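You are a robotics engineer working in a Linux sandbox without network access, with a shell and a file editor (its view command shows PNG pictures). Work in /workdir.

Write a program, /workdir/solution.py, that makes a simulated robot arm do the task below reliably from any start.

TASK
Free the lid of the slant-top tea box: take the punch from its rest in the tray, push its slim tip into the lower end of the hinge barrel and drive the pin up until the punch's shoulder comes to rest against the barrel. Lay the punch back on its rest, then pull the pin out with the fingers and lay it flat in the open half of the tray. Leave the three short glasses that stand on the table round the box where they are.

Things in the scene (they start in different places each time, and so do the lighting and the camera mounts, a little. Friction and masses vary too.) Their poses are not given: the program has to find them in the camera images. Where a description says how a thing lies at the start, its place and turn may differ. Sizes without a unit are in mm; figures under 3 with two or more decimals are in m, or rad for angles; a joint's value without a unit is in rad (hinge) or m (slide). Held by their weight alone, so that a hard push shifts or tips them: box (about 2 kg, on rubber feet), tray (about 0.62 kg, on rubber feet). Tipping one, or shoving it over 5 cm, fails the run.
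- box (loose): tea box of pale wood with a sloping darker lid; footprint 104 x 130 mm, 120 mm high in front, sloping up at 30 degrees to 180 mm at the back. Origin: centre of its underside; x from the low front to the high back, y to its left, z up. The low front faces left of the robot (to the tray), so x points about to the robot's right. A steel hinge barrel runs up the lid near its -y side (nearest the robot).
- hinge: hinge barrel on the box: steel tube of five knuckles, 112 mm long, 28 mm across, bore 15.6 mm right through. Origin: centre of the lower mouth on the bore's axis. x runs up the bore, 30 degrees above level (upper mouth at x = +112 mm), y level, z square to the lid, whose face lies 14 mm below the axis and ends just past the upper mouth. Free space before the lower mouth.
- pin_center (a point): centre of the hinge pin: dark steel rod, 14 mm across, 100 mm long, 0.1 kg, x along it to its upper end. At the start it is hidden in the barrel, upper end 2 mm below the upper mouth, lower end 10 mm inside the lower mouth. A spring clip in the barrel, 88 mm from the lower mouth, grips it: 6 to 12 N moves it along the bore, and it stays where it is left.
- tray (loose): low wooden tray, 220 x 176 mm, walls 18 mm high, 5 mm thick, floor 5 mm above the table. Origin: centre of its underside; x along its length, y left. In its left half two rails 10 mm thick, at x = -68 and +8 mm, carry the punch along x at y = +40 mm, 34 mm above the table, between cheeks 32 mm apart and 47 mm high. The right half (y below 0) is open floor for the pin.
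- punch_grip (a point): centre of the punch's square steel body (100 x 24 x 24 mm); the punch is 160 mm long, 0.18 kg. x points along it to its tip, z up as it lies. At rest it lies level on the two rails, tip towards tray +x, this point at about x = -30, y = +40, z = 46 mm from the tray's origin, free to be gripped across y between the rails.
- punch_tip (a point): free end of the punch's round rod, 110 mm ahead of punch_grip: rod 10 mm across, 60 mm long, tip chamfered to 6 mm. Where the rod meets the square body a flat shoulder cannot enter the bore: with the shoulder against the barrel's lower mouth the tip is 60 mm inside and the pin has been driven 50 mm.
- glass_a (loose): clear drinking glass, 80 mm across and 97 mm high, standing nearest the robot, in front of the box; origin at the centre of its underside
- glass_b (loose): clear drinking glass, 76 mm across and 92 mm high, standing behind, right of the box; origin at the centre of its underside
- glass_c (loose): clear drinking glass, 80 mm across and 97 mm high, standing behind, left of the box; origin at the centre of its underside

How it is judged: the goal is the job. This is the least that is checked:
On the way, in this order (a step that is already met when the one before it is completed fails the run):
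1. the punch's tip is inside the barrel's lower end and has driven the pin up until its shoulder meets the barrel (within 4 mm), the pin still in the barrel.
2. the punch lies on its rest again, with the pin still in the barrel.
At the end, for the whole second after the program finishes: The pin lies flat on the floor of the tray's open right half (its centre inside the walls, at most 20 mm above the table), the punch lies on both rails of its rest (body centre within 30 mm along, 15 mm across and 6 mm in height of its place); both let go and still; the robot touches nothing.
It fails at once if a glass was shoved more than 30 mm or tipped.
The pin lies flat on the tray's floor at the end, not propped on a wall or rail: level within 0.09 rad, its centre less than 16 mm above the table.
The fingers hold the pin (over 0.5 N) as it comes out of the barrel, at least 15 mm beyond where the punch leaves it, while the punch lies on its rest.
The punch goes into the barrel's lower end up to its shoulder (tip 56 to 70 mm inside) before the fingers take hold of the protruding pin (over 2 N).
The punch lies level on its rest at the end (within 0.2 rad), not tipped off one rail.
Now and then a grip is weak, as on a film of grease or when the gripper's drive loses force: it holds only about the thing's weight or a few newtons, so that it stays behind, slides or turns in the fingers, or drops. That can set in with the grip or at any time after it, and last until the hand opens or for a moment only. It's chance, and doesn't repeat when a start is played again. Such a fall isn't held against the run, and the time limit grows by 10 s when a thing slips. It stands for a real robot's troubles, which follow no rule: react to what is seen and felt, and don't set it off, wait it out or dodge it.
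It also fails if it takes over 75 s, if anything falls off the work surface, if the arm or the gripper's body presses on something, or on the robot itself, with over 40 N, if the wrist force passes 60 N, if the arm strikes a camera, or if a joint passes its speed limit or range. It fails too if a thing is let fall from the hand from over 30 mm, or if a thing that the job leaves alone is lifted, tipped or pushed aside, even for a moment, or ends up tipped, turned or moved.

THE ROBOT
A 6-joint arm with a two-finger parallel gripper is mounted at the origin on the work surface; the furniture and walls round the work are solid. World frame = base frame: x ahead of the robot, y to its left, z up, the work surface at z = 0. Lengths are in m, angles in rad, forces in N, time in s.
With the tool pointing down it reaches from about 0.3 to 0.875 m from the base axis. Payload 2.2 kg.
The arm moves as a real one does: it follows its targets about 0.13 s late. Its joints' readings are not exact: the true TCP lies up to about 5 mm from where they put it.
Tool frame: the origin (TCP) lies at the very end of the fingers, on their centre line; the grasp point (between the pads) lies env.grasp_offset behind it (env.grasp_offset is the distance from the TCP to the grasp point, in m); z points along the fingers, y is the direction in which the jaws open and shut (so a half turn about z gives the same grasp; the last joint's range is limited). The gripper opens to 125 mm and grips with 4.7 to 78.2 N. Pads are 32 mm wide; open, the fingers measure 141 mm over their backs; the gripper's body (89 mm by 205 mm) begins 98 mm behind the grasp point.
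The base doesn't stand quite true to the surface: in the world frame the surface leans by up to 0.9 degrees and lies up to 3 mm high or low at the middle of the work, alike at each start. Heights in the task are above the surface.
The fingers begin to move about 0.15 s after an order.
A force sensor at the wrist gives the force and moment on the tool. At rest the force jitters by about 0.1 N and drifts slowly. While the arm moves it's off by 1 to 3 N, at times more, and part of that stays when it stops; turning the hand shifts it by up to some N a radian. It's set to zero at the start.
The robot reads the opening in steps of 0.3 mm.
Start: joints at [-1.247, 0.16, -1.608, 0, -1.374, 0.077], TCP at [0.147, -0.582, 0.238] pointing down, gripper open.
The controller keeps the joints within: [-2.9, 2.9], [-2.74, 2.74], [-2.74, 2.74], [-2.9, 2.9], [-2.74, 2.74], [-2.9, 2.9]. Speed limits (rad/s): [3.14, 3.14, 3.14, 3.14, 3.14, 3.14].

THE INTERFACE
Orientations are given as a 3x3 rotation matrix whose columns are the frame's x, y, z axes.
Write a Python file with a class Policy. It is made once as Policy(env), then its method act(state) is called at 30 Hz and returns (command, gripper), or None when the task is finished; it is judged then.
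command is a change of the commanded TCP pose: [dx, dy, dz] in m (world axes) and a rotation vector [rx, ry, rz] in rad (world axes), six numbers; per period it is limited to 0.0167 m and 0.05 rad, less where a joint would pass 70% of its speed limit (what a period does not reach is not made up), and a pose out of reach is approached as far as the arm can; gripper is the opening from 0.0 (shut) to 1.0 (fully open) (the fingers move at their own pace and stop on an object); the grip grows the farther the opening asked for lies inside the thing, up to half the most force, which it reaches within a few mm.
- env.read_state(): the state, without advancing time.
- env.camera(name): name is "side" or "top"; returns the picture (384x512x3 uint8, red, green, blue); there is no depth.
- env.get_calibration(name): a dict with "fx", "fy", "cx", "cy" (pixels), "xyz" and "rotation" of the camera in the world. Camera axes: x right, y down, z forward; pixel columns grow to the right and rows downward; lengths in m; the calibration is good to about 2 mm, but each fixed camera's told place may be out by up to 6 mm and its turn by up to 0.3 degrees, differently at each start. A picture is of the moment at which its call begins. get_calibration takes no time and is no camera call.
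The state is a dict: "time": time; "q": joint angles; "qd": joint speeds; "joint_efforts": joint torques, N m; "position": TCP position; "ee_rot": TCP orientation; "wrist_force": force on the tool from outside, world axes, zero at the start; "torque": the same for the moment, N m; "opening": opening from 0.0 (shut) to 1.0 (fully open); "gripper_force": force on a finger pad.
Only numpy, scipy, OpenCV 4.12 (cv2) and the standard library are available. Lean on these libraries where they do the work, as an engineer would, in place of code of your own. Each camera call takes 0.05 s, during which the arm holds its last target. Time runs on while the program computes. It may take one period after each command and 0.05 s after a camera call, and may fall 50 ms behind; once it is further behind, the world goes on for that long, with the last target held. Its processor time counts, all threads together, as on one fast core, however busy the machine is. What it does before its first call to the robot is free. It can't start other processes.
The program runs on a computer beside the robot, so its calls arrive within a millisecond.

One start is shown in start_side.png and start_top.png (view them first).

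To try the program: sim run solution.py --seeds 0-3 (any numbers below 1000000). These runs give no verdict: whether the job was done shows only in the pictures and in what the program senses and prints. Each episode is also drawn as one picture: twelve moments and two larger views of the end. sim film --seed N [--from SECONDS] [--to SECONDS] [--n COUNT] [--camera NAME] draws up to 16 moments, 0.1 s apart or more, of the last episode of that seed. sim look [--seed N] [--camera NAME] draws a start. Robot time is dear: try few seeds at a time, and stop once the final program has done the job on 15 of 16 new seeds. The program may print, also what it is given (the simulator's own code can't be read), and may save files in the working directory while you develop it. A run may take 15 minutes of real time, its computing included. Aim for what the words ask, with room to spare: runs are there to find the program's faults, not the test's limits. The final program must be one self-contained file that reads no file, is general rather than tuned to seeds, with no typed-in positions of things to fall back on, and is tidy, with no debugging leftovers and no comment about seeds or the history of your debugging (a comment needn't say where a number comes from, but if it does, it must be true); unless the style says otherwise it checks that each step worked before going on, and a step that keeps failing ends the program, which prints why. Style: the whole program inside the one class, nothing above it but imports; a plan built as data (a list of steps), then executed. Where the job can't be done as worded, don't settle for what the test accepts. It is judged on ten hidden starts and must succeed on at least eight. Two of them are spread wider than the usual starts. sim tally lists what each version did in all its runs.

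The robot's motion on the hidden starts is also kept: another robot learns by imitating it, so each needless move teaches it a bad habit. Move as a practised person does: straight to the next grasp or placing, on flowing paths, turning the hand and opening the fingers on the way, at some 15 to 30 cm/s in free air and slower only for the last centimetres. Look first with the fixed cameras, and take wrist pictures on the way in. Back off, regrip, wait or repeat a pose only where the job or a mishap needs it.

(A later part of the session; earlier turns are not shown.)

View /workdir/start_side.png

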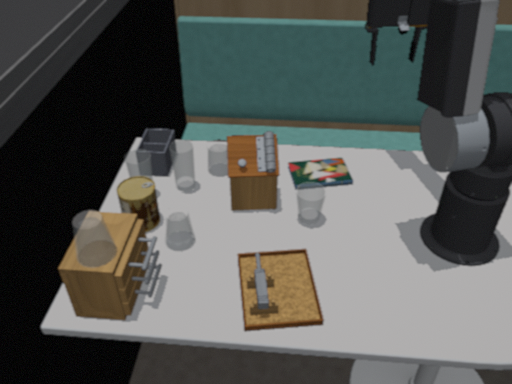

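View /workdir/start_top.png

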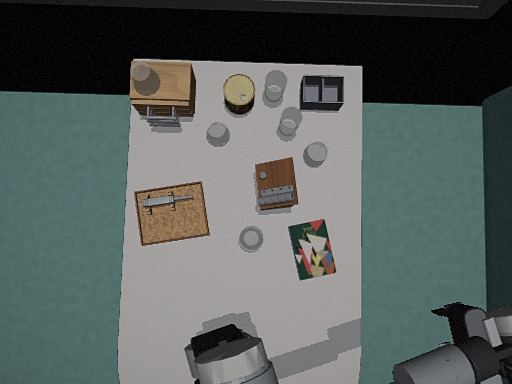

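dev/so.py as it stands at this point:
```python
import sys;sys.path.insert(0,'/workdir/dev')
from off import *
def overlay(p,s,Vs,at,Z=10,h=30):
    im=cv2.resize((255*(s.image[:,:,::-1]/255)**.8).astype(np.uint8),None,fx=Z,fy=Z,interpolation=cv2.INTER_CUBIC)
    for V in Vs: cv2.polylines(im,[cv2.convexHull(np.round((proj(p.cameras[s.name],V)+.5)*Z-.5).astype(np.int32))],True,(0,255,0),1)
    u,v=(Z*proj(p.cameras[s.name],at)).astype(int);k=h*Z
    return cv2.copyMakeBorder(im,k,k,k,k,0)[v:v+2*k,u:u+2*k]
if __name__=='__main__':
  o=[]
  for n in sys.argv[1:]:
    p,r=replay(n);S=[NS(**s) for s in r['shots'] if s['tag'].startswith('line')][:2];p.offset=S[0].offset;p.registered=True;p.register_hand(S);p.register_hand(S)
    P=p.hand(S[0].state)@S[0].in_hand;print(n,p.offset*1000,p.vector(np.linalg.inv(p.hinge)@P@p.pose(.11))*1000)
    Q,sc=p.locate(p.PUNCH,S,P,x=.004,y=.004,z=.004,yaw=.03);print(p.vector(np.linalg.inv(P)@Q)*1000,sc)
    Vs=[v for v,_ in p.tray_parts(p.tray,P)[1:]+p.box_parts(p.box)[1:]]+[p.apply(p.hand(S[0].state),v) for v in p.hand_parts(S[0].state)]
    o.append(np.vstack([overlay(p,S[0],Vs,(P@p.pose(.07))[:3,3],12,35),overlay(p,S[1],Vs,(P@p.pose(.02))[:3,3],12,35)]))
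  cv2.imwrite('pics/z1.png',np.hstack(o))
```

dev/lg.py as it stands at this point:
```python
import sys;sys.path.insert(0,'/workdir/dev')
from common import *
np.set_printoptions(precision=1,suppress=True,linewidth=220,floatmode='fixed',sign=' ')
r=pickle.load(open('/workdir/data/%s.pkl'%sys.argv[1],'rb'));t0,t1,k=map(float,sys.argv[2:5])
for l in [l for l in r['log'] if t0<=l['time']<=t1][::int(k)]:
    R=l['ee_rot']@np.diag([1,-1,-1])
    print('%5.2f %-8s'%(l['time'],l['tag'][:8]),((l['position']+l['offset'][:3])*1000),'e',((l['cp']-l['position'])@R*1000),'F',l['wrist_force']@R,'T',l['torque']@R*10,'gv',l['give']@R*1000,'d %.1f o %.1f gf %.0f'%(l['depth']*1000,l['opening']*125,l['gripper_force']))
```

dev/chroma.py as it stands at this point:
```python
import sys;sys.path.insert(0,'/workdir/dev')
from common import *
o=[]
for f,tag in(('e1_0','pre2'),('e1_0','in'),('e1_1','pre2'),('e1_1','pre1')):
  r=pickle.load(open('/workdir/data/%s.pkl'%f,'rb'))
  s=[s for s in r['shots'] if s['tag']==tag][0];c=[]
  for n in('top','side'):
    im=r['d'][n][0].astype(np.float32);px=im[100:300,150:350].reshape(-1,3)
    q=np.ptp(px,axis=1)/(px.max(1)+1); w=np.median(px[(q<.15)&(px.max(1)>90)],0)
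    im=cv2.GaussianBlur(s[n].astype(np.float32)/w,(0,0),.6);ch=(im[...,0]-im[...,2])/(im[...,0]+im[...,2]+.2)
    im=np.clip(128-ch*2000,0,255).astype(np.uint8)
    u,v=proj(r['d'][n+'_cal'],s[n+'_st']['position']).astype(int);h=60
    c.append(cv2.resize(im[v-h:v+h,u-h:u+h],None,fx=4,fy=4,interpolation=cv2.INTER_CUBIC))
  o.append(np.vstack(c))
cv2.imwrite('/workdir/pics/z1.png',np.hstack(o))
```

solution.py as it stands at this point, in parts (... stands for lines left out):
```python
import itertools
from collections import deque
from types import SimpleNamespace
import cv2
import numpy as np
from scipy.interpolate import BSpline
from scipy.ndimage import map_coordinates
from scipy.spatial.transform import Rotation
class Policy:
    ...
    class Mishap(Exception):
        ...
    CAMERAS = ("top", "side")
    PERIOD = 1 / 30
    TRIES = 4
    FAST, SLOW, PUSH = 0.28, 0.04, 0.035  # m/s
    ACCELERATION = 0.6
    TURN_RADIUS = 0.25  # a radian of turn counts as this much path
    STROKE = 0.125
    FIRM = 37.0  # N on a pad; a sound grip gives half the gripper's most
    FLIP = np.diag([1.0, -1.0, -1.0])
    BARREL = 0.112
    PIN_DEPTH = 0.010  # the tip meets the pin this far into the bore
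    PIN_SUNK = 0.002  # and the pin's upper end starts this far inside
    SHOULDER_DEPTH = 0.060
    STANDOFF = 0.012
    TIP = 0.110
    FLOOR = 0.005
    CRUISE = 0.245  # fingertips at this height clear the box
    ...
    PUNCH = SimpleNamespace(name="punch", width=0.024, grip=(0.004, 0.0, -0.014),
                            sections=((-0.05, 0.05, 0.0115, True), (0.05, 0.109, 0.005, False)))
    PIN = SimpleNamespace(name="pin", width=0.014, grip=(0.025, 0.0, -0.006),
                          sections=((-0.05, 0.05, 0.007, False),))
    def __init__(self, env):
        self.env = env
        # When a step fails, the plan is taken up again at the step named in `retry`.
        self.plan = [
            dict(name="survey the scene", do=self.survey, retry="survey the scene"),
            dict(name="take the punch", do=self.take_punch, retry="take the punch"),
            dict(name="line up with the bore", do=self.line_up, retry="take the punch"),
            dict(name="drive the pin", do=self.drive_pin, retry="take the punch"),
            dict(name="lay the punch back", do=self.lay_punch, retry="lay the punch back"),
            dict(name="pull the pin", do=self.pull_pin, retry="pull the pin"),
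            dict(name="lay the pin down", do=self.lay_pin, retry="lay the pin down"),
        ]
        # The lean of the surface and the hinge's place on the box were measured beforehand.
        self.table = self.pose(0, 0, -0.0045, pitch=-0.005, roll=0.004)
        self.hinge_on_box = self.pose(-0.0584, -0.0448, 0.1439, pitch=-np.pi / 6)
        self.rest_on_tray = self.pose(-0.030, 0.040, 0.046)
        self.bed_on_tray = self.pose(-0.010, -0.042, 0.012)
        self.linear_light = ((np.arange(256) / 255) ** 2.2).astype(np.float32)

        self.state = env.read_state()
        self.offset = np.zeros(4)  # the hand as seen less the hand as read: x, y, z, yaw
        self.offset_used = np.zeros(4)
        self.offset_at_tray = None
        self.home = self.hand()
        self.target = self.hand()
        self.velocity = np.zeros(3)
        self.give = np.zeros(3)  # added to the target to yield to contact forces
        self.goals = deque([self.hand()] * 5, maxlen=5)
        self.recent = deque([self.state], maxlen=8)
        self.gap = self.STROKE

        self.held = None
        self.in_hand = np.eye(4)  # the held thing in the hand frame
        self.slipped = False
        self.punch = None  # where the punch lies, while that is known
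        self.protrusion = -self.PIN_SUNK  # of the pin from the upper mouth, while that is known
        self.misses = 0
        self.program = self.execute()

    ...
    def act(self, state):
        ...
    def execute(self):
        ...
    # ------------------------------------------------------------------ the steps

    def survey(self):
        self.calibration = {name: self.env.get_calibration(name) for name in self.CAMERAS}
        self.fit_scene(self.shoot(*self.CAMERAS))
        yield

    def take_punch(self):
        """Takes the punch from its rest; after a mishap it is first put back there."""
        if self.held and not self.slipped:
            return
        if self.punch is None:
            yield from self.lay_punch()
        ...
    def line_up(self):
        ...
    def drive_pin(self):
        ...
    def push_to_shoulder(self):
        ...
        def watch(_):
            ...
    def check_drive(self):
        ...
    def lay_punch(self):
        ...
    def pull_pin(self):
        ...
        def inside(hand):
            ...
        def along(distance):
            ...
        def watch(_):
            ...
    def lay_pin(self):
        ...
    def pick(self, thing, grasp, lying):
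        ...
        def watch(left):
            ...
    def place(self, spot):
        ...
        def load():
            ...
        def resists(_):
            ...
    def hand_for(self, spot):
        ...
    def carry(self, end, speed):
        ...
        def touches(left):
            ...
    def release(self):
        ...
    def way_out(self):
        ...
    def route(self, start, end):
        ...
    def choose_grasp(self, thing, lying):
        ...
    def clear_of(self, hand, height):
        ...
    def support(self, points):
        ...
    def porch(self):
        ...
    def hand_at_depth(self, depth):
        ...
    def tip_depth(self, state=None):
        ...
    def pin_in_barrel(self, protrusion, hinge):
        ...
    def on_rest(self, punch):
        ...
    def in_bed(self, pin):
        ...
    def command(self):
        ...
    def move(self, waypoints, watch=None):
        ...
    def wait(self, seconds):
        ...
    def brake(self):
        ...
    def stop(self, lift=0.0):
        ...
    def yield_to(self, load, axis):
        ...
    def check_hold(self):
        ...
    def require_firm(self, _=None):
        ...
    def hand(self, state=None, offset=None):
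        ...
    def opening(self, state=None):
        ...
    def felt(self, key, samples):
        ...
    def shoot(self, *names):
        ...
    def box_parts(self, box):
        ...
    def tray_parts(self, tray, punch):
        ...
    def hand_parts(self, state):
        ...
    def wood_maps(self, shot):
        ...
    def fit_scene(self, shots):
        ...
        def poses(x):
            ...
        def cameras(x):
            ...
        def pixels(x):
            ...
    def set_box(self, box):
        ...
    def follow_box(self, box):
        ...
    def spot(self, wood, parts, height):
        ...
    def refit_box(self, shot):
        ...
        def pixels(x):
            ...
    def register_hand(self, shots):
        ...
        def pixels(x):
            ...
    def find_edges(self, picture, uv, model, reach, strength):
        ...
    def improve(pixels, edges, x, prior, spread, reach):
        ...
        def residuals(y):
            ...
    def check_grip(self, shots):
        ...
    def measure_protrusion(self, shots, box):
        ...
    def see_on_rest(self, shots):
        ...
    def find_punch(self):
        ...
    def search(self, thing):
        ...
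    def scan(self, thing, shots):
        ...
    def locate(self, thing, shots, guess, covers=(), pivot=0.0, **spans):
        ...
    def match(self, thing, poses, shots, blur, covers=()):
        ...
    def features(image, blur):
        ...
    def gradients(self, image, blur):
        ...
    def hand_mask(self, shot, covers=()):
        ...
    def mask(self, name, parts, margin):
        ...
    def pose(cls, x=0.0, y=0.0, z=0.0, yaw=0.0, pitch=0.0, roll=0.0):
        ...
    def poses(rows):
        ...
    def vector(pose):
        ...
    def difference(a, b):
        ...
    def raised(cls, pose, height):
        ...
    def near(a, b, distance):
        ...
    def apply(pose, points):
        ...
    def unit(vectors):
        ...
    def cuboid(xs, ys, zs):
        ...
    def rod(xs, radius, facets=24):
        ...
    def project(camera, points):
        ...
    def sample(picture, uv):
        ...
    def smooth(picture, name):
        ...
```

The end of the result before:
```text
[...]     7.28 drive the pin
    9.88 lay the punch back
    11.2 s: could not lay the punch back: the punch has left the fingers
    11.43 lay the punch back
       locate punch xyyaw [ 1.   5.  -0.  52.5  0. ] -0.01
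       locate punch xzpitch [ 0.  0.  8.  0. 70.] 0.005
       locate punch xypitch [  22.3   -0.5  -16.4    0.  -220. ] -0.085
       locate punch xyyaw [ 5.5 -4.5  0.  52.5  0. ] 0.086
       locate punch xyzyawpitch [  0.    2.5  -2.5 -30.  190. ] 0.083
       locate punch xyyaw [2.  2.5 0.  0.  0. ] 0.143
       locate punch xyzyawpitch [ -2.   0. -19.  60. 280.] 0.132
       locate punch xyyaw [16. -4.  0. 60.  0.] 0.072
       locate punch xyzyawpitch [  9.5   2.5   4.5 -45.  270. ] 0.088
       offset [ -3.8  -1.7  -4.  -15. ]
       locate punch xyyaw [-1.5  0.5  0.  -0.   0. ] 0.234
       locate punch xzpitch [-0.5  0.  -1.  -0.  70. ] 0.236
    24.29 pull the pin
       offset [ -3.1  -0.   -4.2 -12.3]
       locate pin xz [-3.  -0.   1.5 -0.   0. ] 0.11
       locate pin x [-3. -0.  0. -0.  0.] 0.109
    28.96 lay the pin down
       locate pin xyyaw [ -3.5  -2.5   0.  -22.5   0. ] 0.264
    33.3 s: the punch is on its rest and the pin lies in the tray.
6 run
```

```bash
cd /workdir; grep -A14 '^ *19.80 line' dev/last.log | cut -c1-200; grep '   box' dev/last.log | tail -22; python3 dev/lg.py d10 22 25.3 4; sim film --seed 11 --from 16.8 --to 30.5 --n 16 --camera side; ls -t pics | head -9
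```

```text
    19.80 line up with the bore
       offset [ -2.6  -1.2  -4.6 -15.3]
       box [ 0.1 -0.1  0.7]   locate punch xz [ 2.5 -0.  -2.  -0.   0. ] 0.078
       locate punch x [ 2. -0.  0. -0.  0.] 0.073
    22.03 drive the pin
       box [ 0.4 -0.   3.6]   protr 9.0 expect 10.2
       box [ 0.2 -0.1 -0.1]   protr 28.0 expect 28.4
       box [ 9.6  0.4 -1.2]26.1 s: could not drive the pin: the box moves instead of the pin
    26.12 take the punch
       locate punch xz [ 3.  0. -2.  0.  0.] 0.134
       locate punch x [3. 0. 0. 0. 0.] 0.132
       locate punch xzpitch [  4.   -0.   -1.5   0.  -90. ] 0.135
       locate punch xyyaw [ 3.  -1.   0.   7.5  0. ] 0.182
       locate punch xzpitch [  0.   -0.    0.5   0.  -10. ] 0.182
    31.42 line up with the bore
       box [ 0.1 -0.1 -0.6]   locate punch xz [ 0.  0. -2. -0.  0.] 0.075
       box [ 0.2 -0.   0.6]   protr 47.0 expect 49.1
       box [ 0.1 -0.2  2.6]   locate punch xz [0. 0. 0. 0. 0.] 0.089
       box [ 0.2 -0.1  4.5]   protr 10.5 expect 10.6
       box [ 0.1 -0.2  2.6]   protr 28.5 expect 29.5
       box [ 1.1 -0.1  2.4]   protr 47.5 expect 49.2
       box [ 0.  -0.3 -2.1]   locate punch xz [-1.   0.  -1.5 -0.   0. ] 0.078
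       box [ 0.2 -0.2 -0.1]   protr 10.0 expect 10.2
       box [ 0.1 -0.2 -2. ]   protr 27.5 expect 29.3
       box [ 1.1 -0.2 -1.8]   protr 48.5 expect 48.9
       box [-0.  -0.2 -0.8]   locate punch xz [-1. -0. -2. -0.  0.] 0.089
       box [ 0.2 -0.1  1.6]   protr 10.5 expect 10.3
       box [ 0.2 -0.1  0.3]   protr 28.5 expect 29.5
       box [ 0.9 -0.1 -1.5]   protr 48.0 expect 49.0
       box [ 0.  -0.   1.3]   locate punch xz [-3. -0.  2.  0.  0.] 0.127
       box [0.3 0.1 3.5]   protr 9.0 expect 10.4
       box [0.2 0.  1.2]   protr 27.5 expect 29.4
       box [1.1 0.1 0.7]   protr 47.0 expect 49.1
       box [ 0.   0.  -1.4]   locate punch xz [ 1.5  0.  -0.5  0.   0. ] 0.101
       box [0.2 0.1 2.6]   protr 9.5 expect 10.4
       box [ 0.2  0.1 -0.6]   protr 27.0 expect 28.4
       box [ 0.7  0.2 -0.4]   protr 48.5 expect 48.5
22.00 line_up_ [ 592.4   30.8   71.0] e [ 0.1  0.8 -0.1] F [-0.2 -0.5 -2.4] T [-0.3  9.8  0.1] gv [ 0.0  0.0  0.0] d -12.1 o 23.7 gf 39
22.23 drive_pi [ 593.0   29.9   71.7] e [ 1.1  0.0 -0.3] F [-0.8  0.0 -1.7] T [  0.2  10.1   0.2] gv [ 0.0  0.0  0.0] d -11.2 o 23.7 gf 39
22.37 drive_pi [ 593.1   29.2   71.8] e [ 5.1 -0.3 -0.1] F [-1.1  0.2 -1.0] T [  0.4  10.9   0.2] gv [ 0.0  0.0  0.0] d -10.5 o 23.7 gf 39
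22.50 drive_pi [ 592.1   25.1   73.5] e [ 5.3 -0.2  0.5] F [-0.7  0.2 -1.8] T [-0.0 10.0  0.1] gv [ 0.0  0.0  0.0] d -6.0 o 23.7 gf 39
22.63 drive_pi [ 591.4   20.9   76.2] e [ 4.9 -0.3  0.3] F [-0.4 -0.2 -1.9] T [  0.1  10.0   0.1] gv [ 0.0  0.0  0.0] d -1.0 o 23.7 gf 39
22.77 drive_pi [ 590.4   16.9   78.8] e [ 4.7 -0.2  0.1] F [-0.8  0.4 -1.7] T [ 0.2  9.9  0.1] gv [ 0.0  0.0  0.0] d 3.9 o 23.7 gf 39
22.90 drive_pi [ 589.4   13.0   81.1] e [ 4.7 -0.1  0.1] F [-0.8 -0.1 -1.7] T [-0.1 10.1  0.2] gv [ 0.0  0.0  0.0] d 8.5 o 23.7 gf 39
23.03 drive_pi [ 588.9   10.4   82.8] e [ 6.9 -0.2 -0.1] F [-4.0  0.2 -0.7] T [  0.7  18.0   0.2] gv [ 0.6 -0.0  0.0] d 11.1 o 23.7 gf 39
23.17 drive_pi [ 588.0    5.4   85.7] e [ 5.7 -0.4 -0.1] F [-3.1  0.2 -1.3] T [  0.1  17.1   0.1] gv [ 0.6 -0.0  0.0] d 16.9 o 23.7 gf 39
23.30 drive_pi [ 587.1    0.8   88.3] e [ 5.0 -0.5 -0.0] F [-3.5  0.5 -1.0] T [  0.3  17.4   0.1] gv [ 0.6 -0.0  0.0] d 22.2 o 23.7 gf 39
23.48 drive_pi [585.6  -4.0  91.0] e [ 4.0 -0.0  0.1] F [-4.1  0.2 -1.1] T [  0.3  17.5   0.2] gv [ 0.6 -0.0 -0.0] d 27.9 o 23.7 gf 39
23.62 drive_pi [584.6  -7.6  93.1] e [ 4.4  0.2  0.2] F [-3.4  0.2 -0.9] T [-0.0 17.2  0.1] gv [ 0.6 -0.0 -0.0] d 32.2 o 23.7 gf 39
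23.75 drive_pi [583.8 -11.5  95.5] e [ 4.4  0.2  0.1] F [-4.0  0.3 -1.0] T [  0.2  17.5   0.1] gv [ 0.6 -0.0 -0.0] d 36.9 o 23.7 gf 39
23.93 drive_pi [582.5 -16.9  98.7] e [ 2.6  0.2  0.0] F [-3.7 -0.0 -1.5] T [  0.1  17.1   0.0] gv [ 0.6 -0.0 -0.0] d 43.3 o 23.7 gf 39
24.07 drive_pi [581.9 -19.4 100.1] e [ 4.4  0.3  0.0] F [-3.7 -0.2 -1.3] T [  0.2  17.4   0.1] gv [ 0.6 -0.0 -0.0] d 46.2 o 23.7 gf 39
24.20 drive_pi [581.1 -23.1 102.3] e [ 4.7  0.3 -0.0] F [-3.8 -0.3 -1.1] T [  0.3  17.2   0.0] gv [ 0.6 -0.0 -0.0] d 50.5 o 23.7 gf 39
24.33 drive_pi [580.6 -25.9 104.1] e [ 5.9  0.2 -0.1] F [-6.2  0.1 -0.7] T [-0.3 24.6  0.0] gv [ 0.6 -0.0  0.0] d 53.9 o 23.7 gf 39
24.47 drive_pi [579.9 -30.1 106.7] e [ 2.3 -0.0 -0.1] F [-5.2 -0.3 -0.2] T [-1.1 22.2 -0.4] gv [ 0.6 -0.0  0.1] d 58.9 o 23.7 gf 39
24.60 drive_pi [579.7 -32.4 107.9] e [-0.3 -0.2 -0.0] F [-5.3 -0.7 -0.2] T [-1.4 22.0 -0.2] gv [ 0.6 -0.1  0.1] d 61.5 o 23.7 gf 39
24.78 drive_pi [579.7 -32.5 107.9] e [-2.4  0.0  0.0] F [-5.8 -0.8 -0.1] T [-1.7 22.7 -0.2] gv [ 0.0  0.0  0.0] d 61.6 o 23.7 gf 39
24.92 drive_pi [579.8 -32.4 107.5] e [-9.7  0.0  0.3] F [-4.5 -0.5  1.6] T [-1.1 19.5 -0.2] gv [ 0.0  0.0  0.0] d 61.3 o 23.7 gf 39
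25.05 drive_pi [581.3 -26.9 103.7] e [-10.9  -0.3   0.7] F [-5.6 -0.0  0.5] T [-0.3 22.4  0.0] gv [ 0.0  0.0  0.0] d 54.5 o 23.7 gf 39
25.18 drive_pi [581.9 -22.3 100.6] e [-13.3   0.1   1.2] F [ 1.0 -0.6 -1.5] T [ 0.1  7.0  0.1] gv [ 0.0  0.0  0.0] d 48.7 o 23.7 gf 39
picture: /workdir/pics/part_0_11.png
part_0_11.png
film_48_15.png
film_48_14.png
film_48_13.png
film_48_12.png
film_48_11.png
film_48_10.png
z1.png
film_42_9.png
```

View /workdir/pics/part_0_11.png

```bash
cd /workdir; python3 dev/lg.py d10 18.9 20.2 3 | cut -c1-170; OMP_NUM_THREADS=1 python3 - <<'E'
import sys;sys.path.insert(0,'/workdir/dev')
from so import *
o=[]
for n,tag in(('d11','lay_pin'),('d12','take_punch'),('d15','lay_punch'),('d13','lay_pin')):
    p,r=replay(n);S=[mk(s) for s in r['shots'] if s['tag'].startswith(tag) and s['state']['position'][1]<-.5][:2];p.offset=S[0].offset
    th=p.PIN if 'pin' in tag else p.PUNCH;t=time.process_time();P,sc=p.scan(th,S);print(n,p.vector(P)*1000,sc,time.process_time()-t)
    V=[p.apply(P,p.rod([-.05,.05],.007))] if th is p.PIN else [v for v,_ in p.tray_parts(p.tray,P)[1:]]
    o.append(np.vstack([overlay(p,s,V,P[:3,3],6,45) for s in S]))
cv2.imwrite('pics/z1.png',np.hstack(o))
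E
```

View /workdir/pics/z1.png

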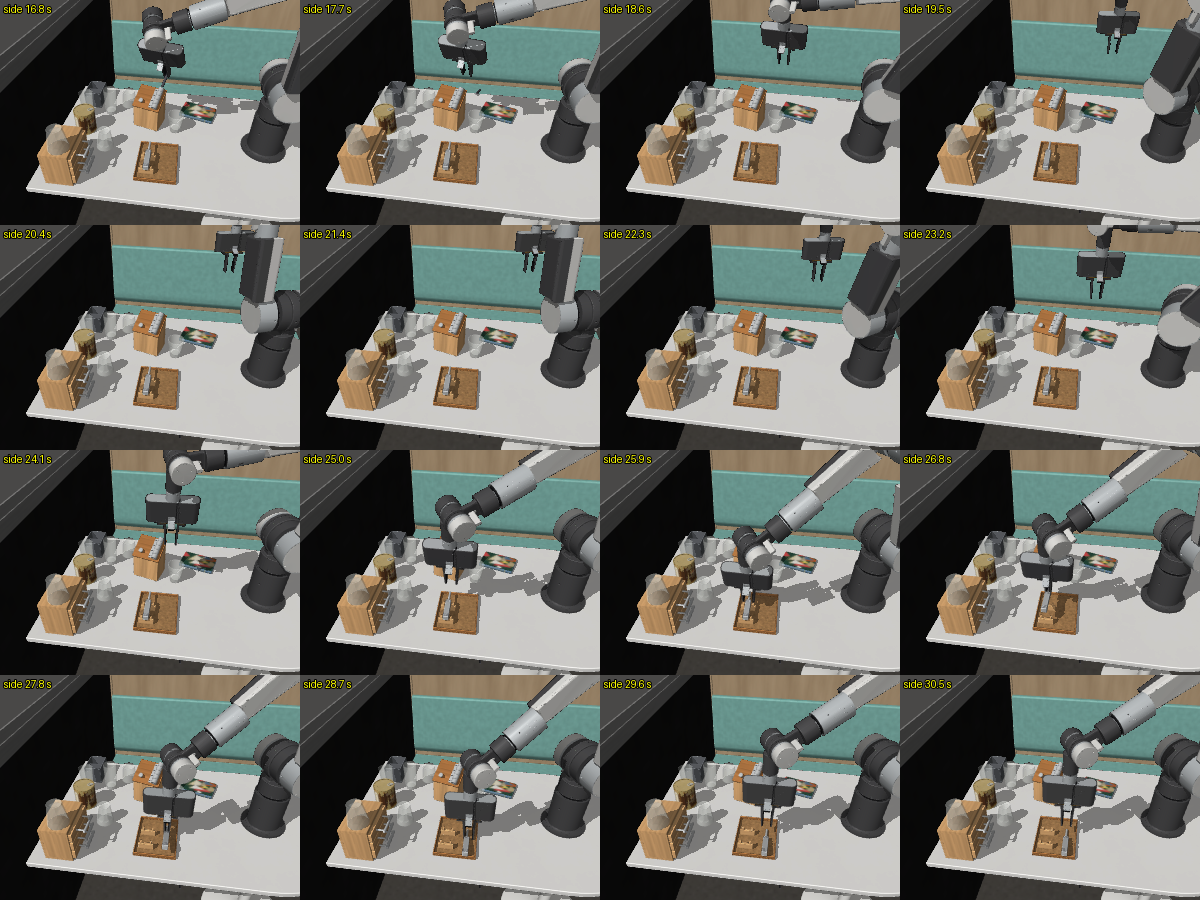

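```text
18.90 take_pun [ 504.0  266.8   35.0] e [-0.0 -0.3  0.3] F [ 0.3 -0.4 -0.4] T [-0.5  0.0  0.1] gv [ 0.0  0.0  0.0] d -220.3 o 25.0 gf 0
19.00 take_pun [ 504.4  266.9   35.3] e [ 0.2 -0.7 -0.1] F [ 0.2  0.1  0.2] T [ 0.2  0.5  0.0] gv [ 0.0  0.0  0.0] d -220.3 o 37.4 gf 0
19.20 take_pun [ 504.4  266.9   35.3] e [ 1.0 -0.7 -0.8] F [ 0.0 -0.1 -0.1] T [-0.1  0.1  0.1] gv [ 0.0  0.0  0.0] d -220.3 o 39.9 gf 0
19.30 take_pun [ 503.8  266.5   34.8] e [ 3.2 -0.5 -2.8] F [-0.4 -0.2  0.4] T [-0.1  0.5 -0.1] gv [ 0.0  0.0  0.0] d -220.1 o 41.2 gf 0
19.40 take_pun [ 503.1  264.5   32.9] e [ 2.1 -0.0 -1.8] F [ 0.1  0.2  0.5] T [-0.0  0.0  0.0] gv [ 0.0  0.0  0.0] d -219.2 o 47.1 gf 0
19.50 take_pun [ 502.1  262.1   30.7] e [-0.4  0.9  0.4] F [ 0.6 -0.1 -0.3] T [-0.4 -0.4 -0.0] gv [ 0.0  0.0  0.0] d -218.0 o 48.0 gf 0
19.60 take_pun [ 502.5  261.7   30.4] e [-0.7  0.5  0.6] F [ 0.3 -0.2 -0.2] T [-0.3  0.1 -0.1] gv [ 0.0  0.0  0.0] d -218.0 o 48.0 gf 0
19.70 take_pun [ 502.8  261.9   30.5] e [-0.5  0.2  0.6] F [-0.1 -0.2  0.0] T [-0.1  0.1  0.1] gv [ 0.0  0.0  0.0] d -218.2 o 34.9 gf 0
19.80 line_up_ [ 502.6  261.9   30.3] e [-0.5  0.3  0.8] F [ 0.3 -0.4 -1.1] T [-0.1 -0.2  0.1] gv [ 0.0  0.0  0.0] d -219.7 o 23.7 gf 39
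19.90 line_up_ [ 502.6  261.9   30.3] e [-0.5  0.4  3.2] F [ 0.0 -0.4 -0.9] T [-0.2  0.1  0.1] gv [ 0.0  0.0  0.0] d -219.7 o 23.7 gf 39
20.00 line_up_ [ 502.5  261.7   30.7] e [-0.7  0.5 10.9] F [ 0.7  0.1 -2.5] T [ 0.4  0.4  0.1] gv [ 0.0  0.0  0.0] d -219.4 o 23.7 gf 39
20.10 line_up_ [ 500.9  261.0   35.3] e [-1.5  2.0 17.9] F [ 0.4 -0.7 -4.2] T [-0.6 -0.4 -0.1] gv [ 0.0  0.0  0.0] d -216.1 o 23.7 gf 39
20.20 line_up_ [ 502.3  261.9   46.9] e [  1.8   1.9  16.3] F [ 0.7 -0.0 -1.6] T [-0.3 -0.1  0.0] gv [ 0.0  0.0  0.0] d -211.4 o 24.0 gf 14
d11 [  522.5   133.8    33.2 -1596.6  -230.      0. ] 0.19742906957864761 0.494073828
d12 [  538.    100.2    23.6 -1674.1   290.      0. ] 0.2035738241672516 0.7580730199999999
d15 [  581.7    99.8    10.8 -1711.6     0.      0. ] 0.14344283938407898 0.8135734609999998
d13 [  478.8     2.2     4.9 -1611.6     0.      0. ] 0.4717411398887634 0.5543136560000002
```

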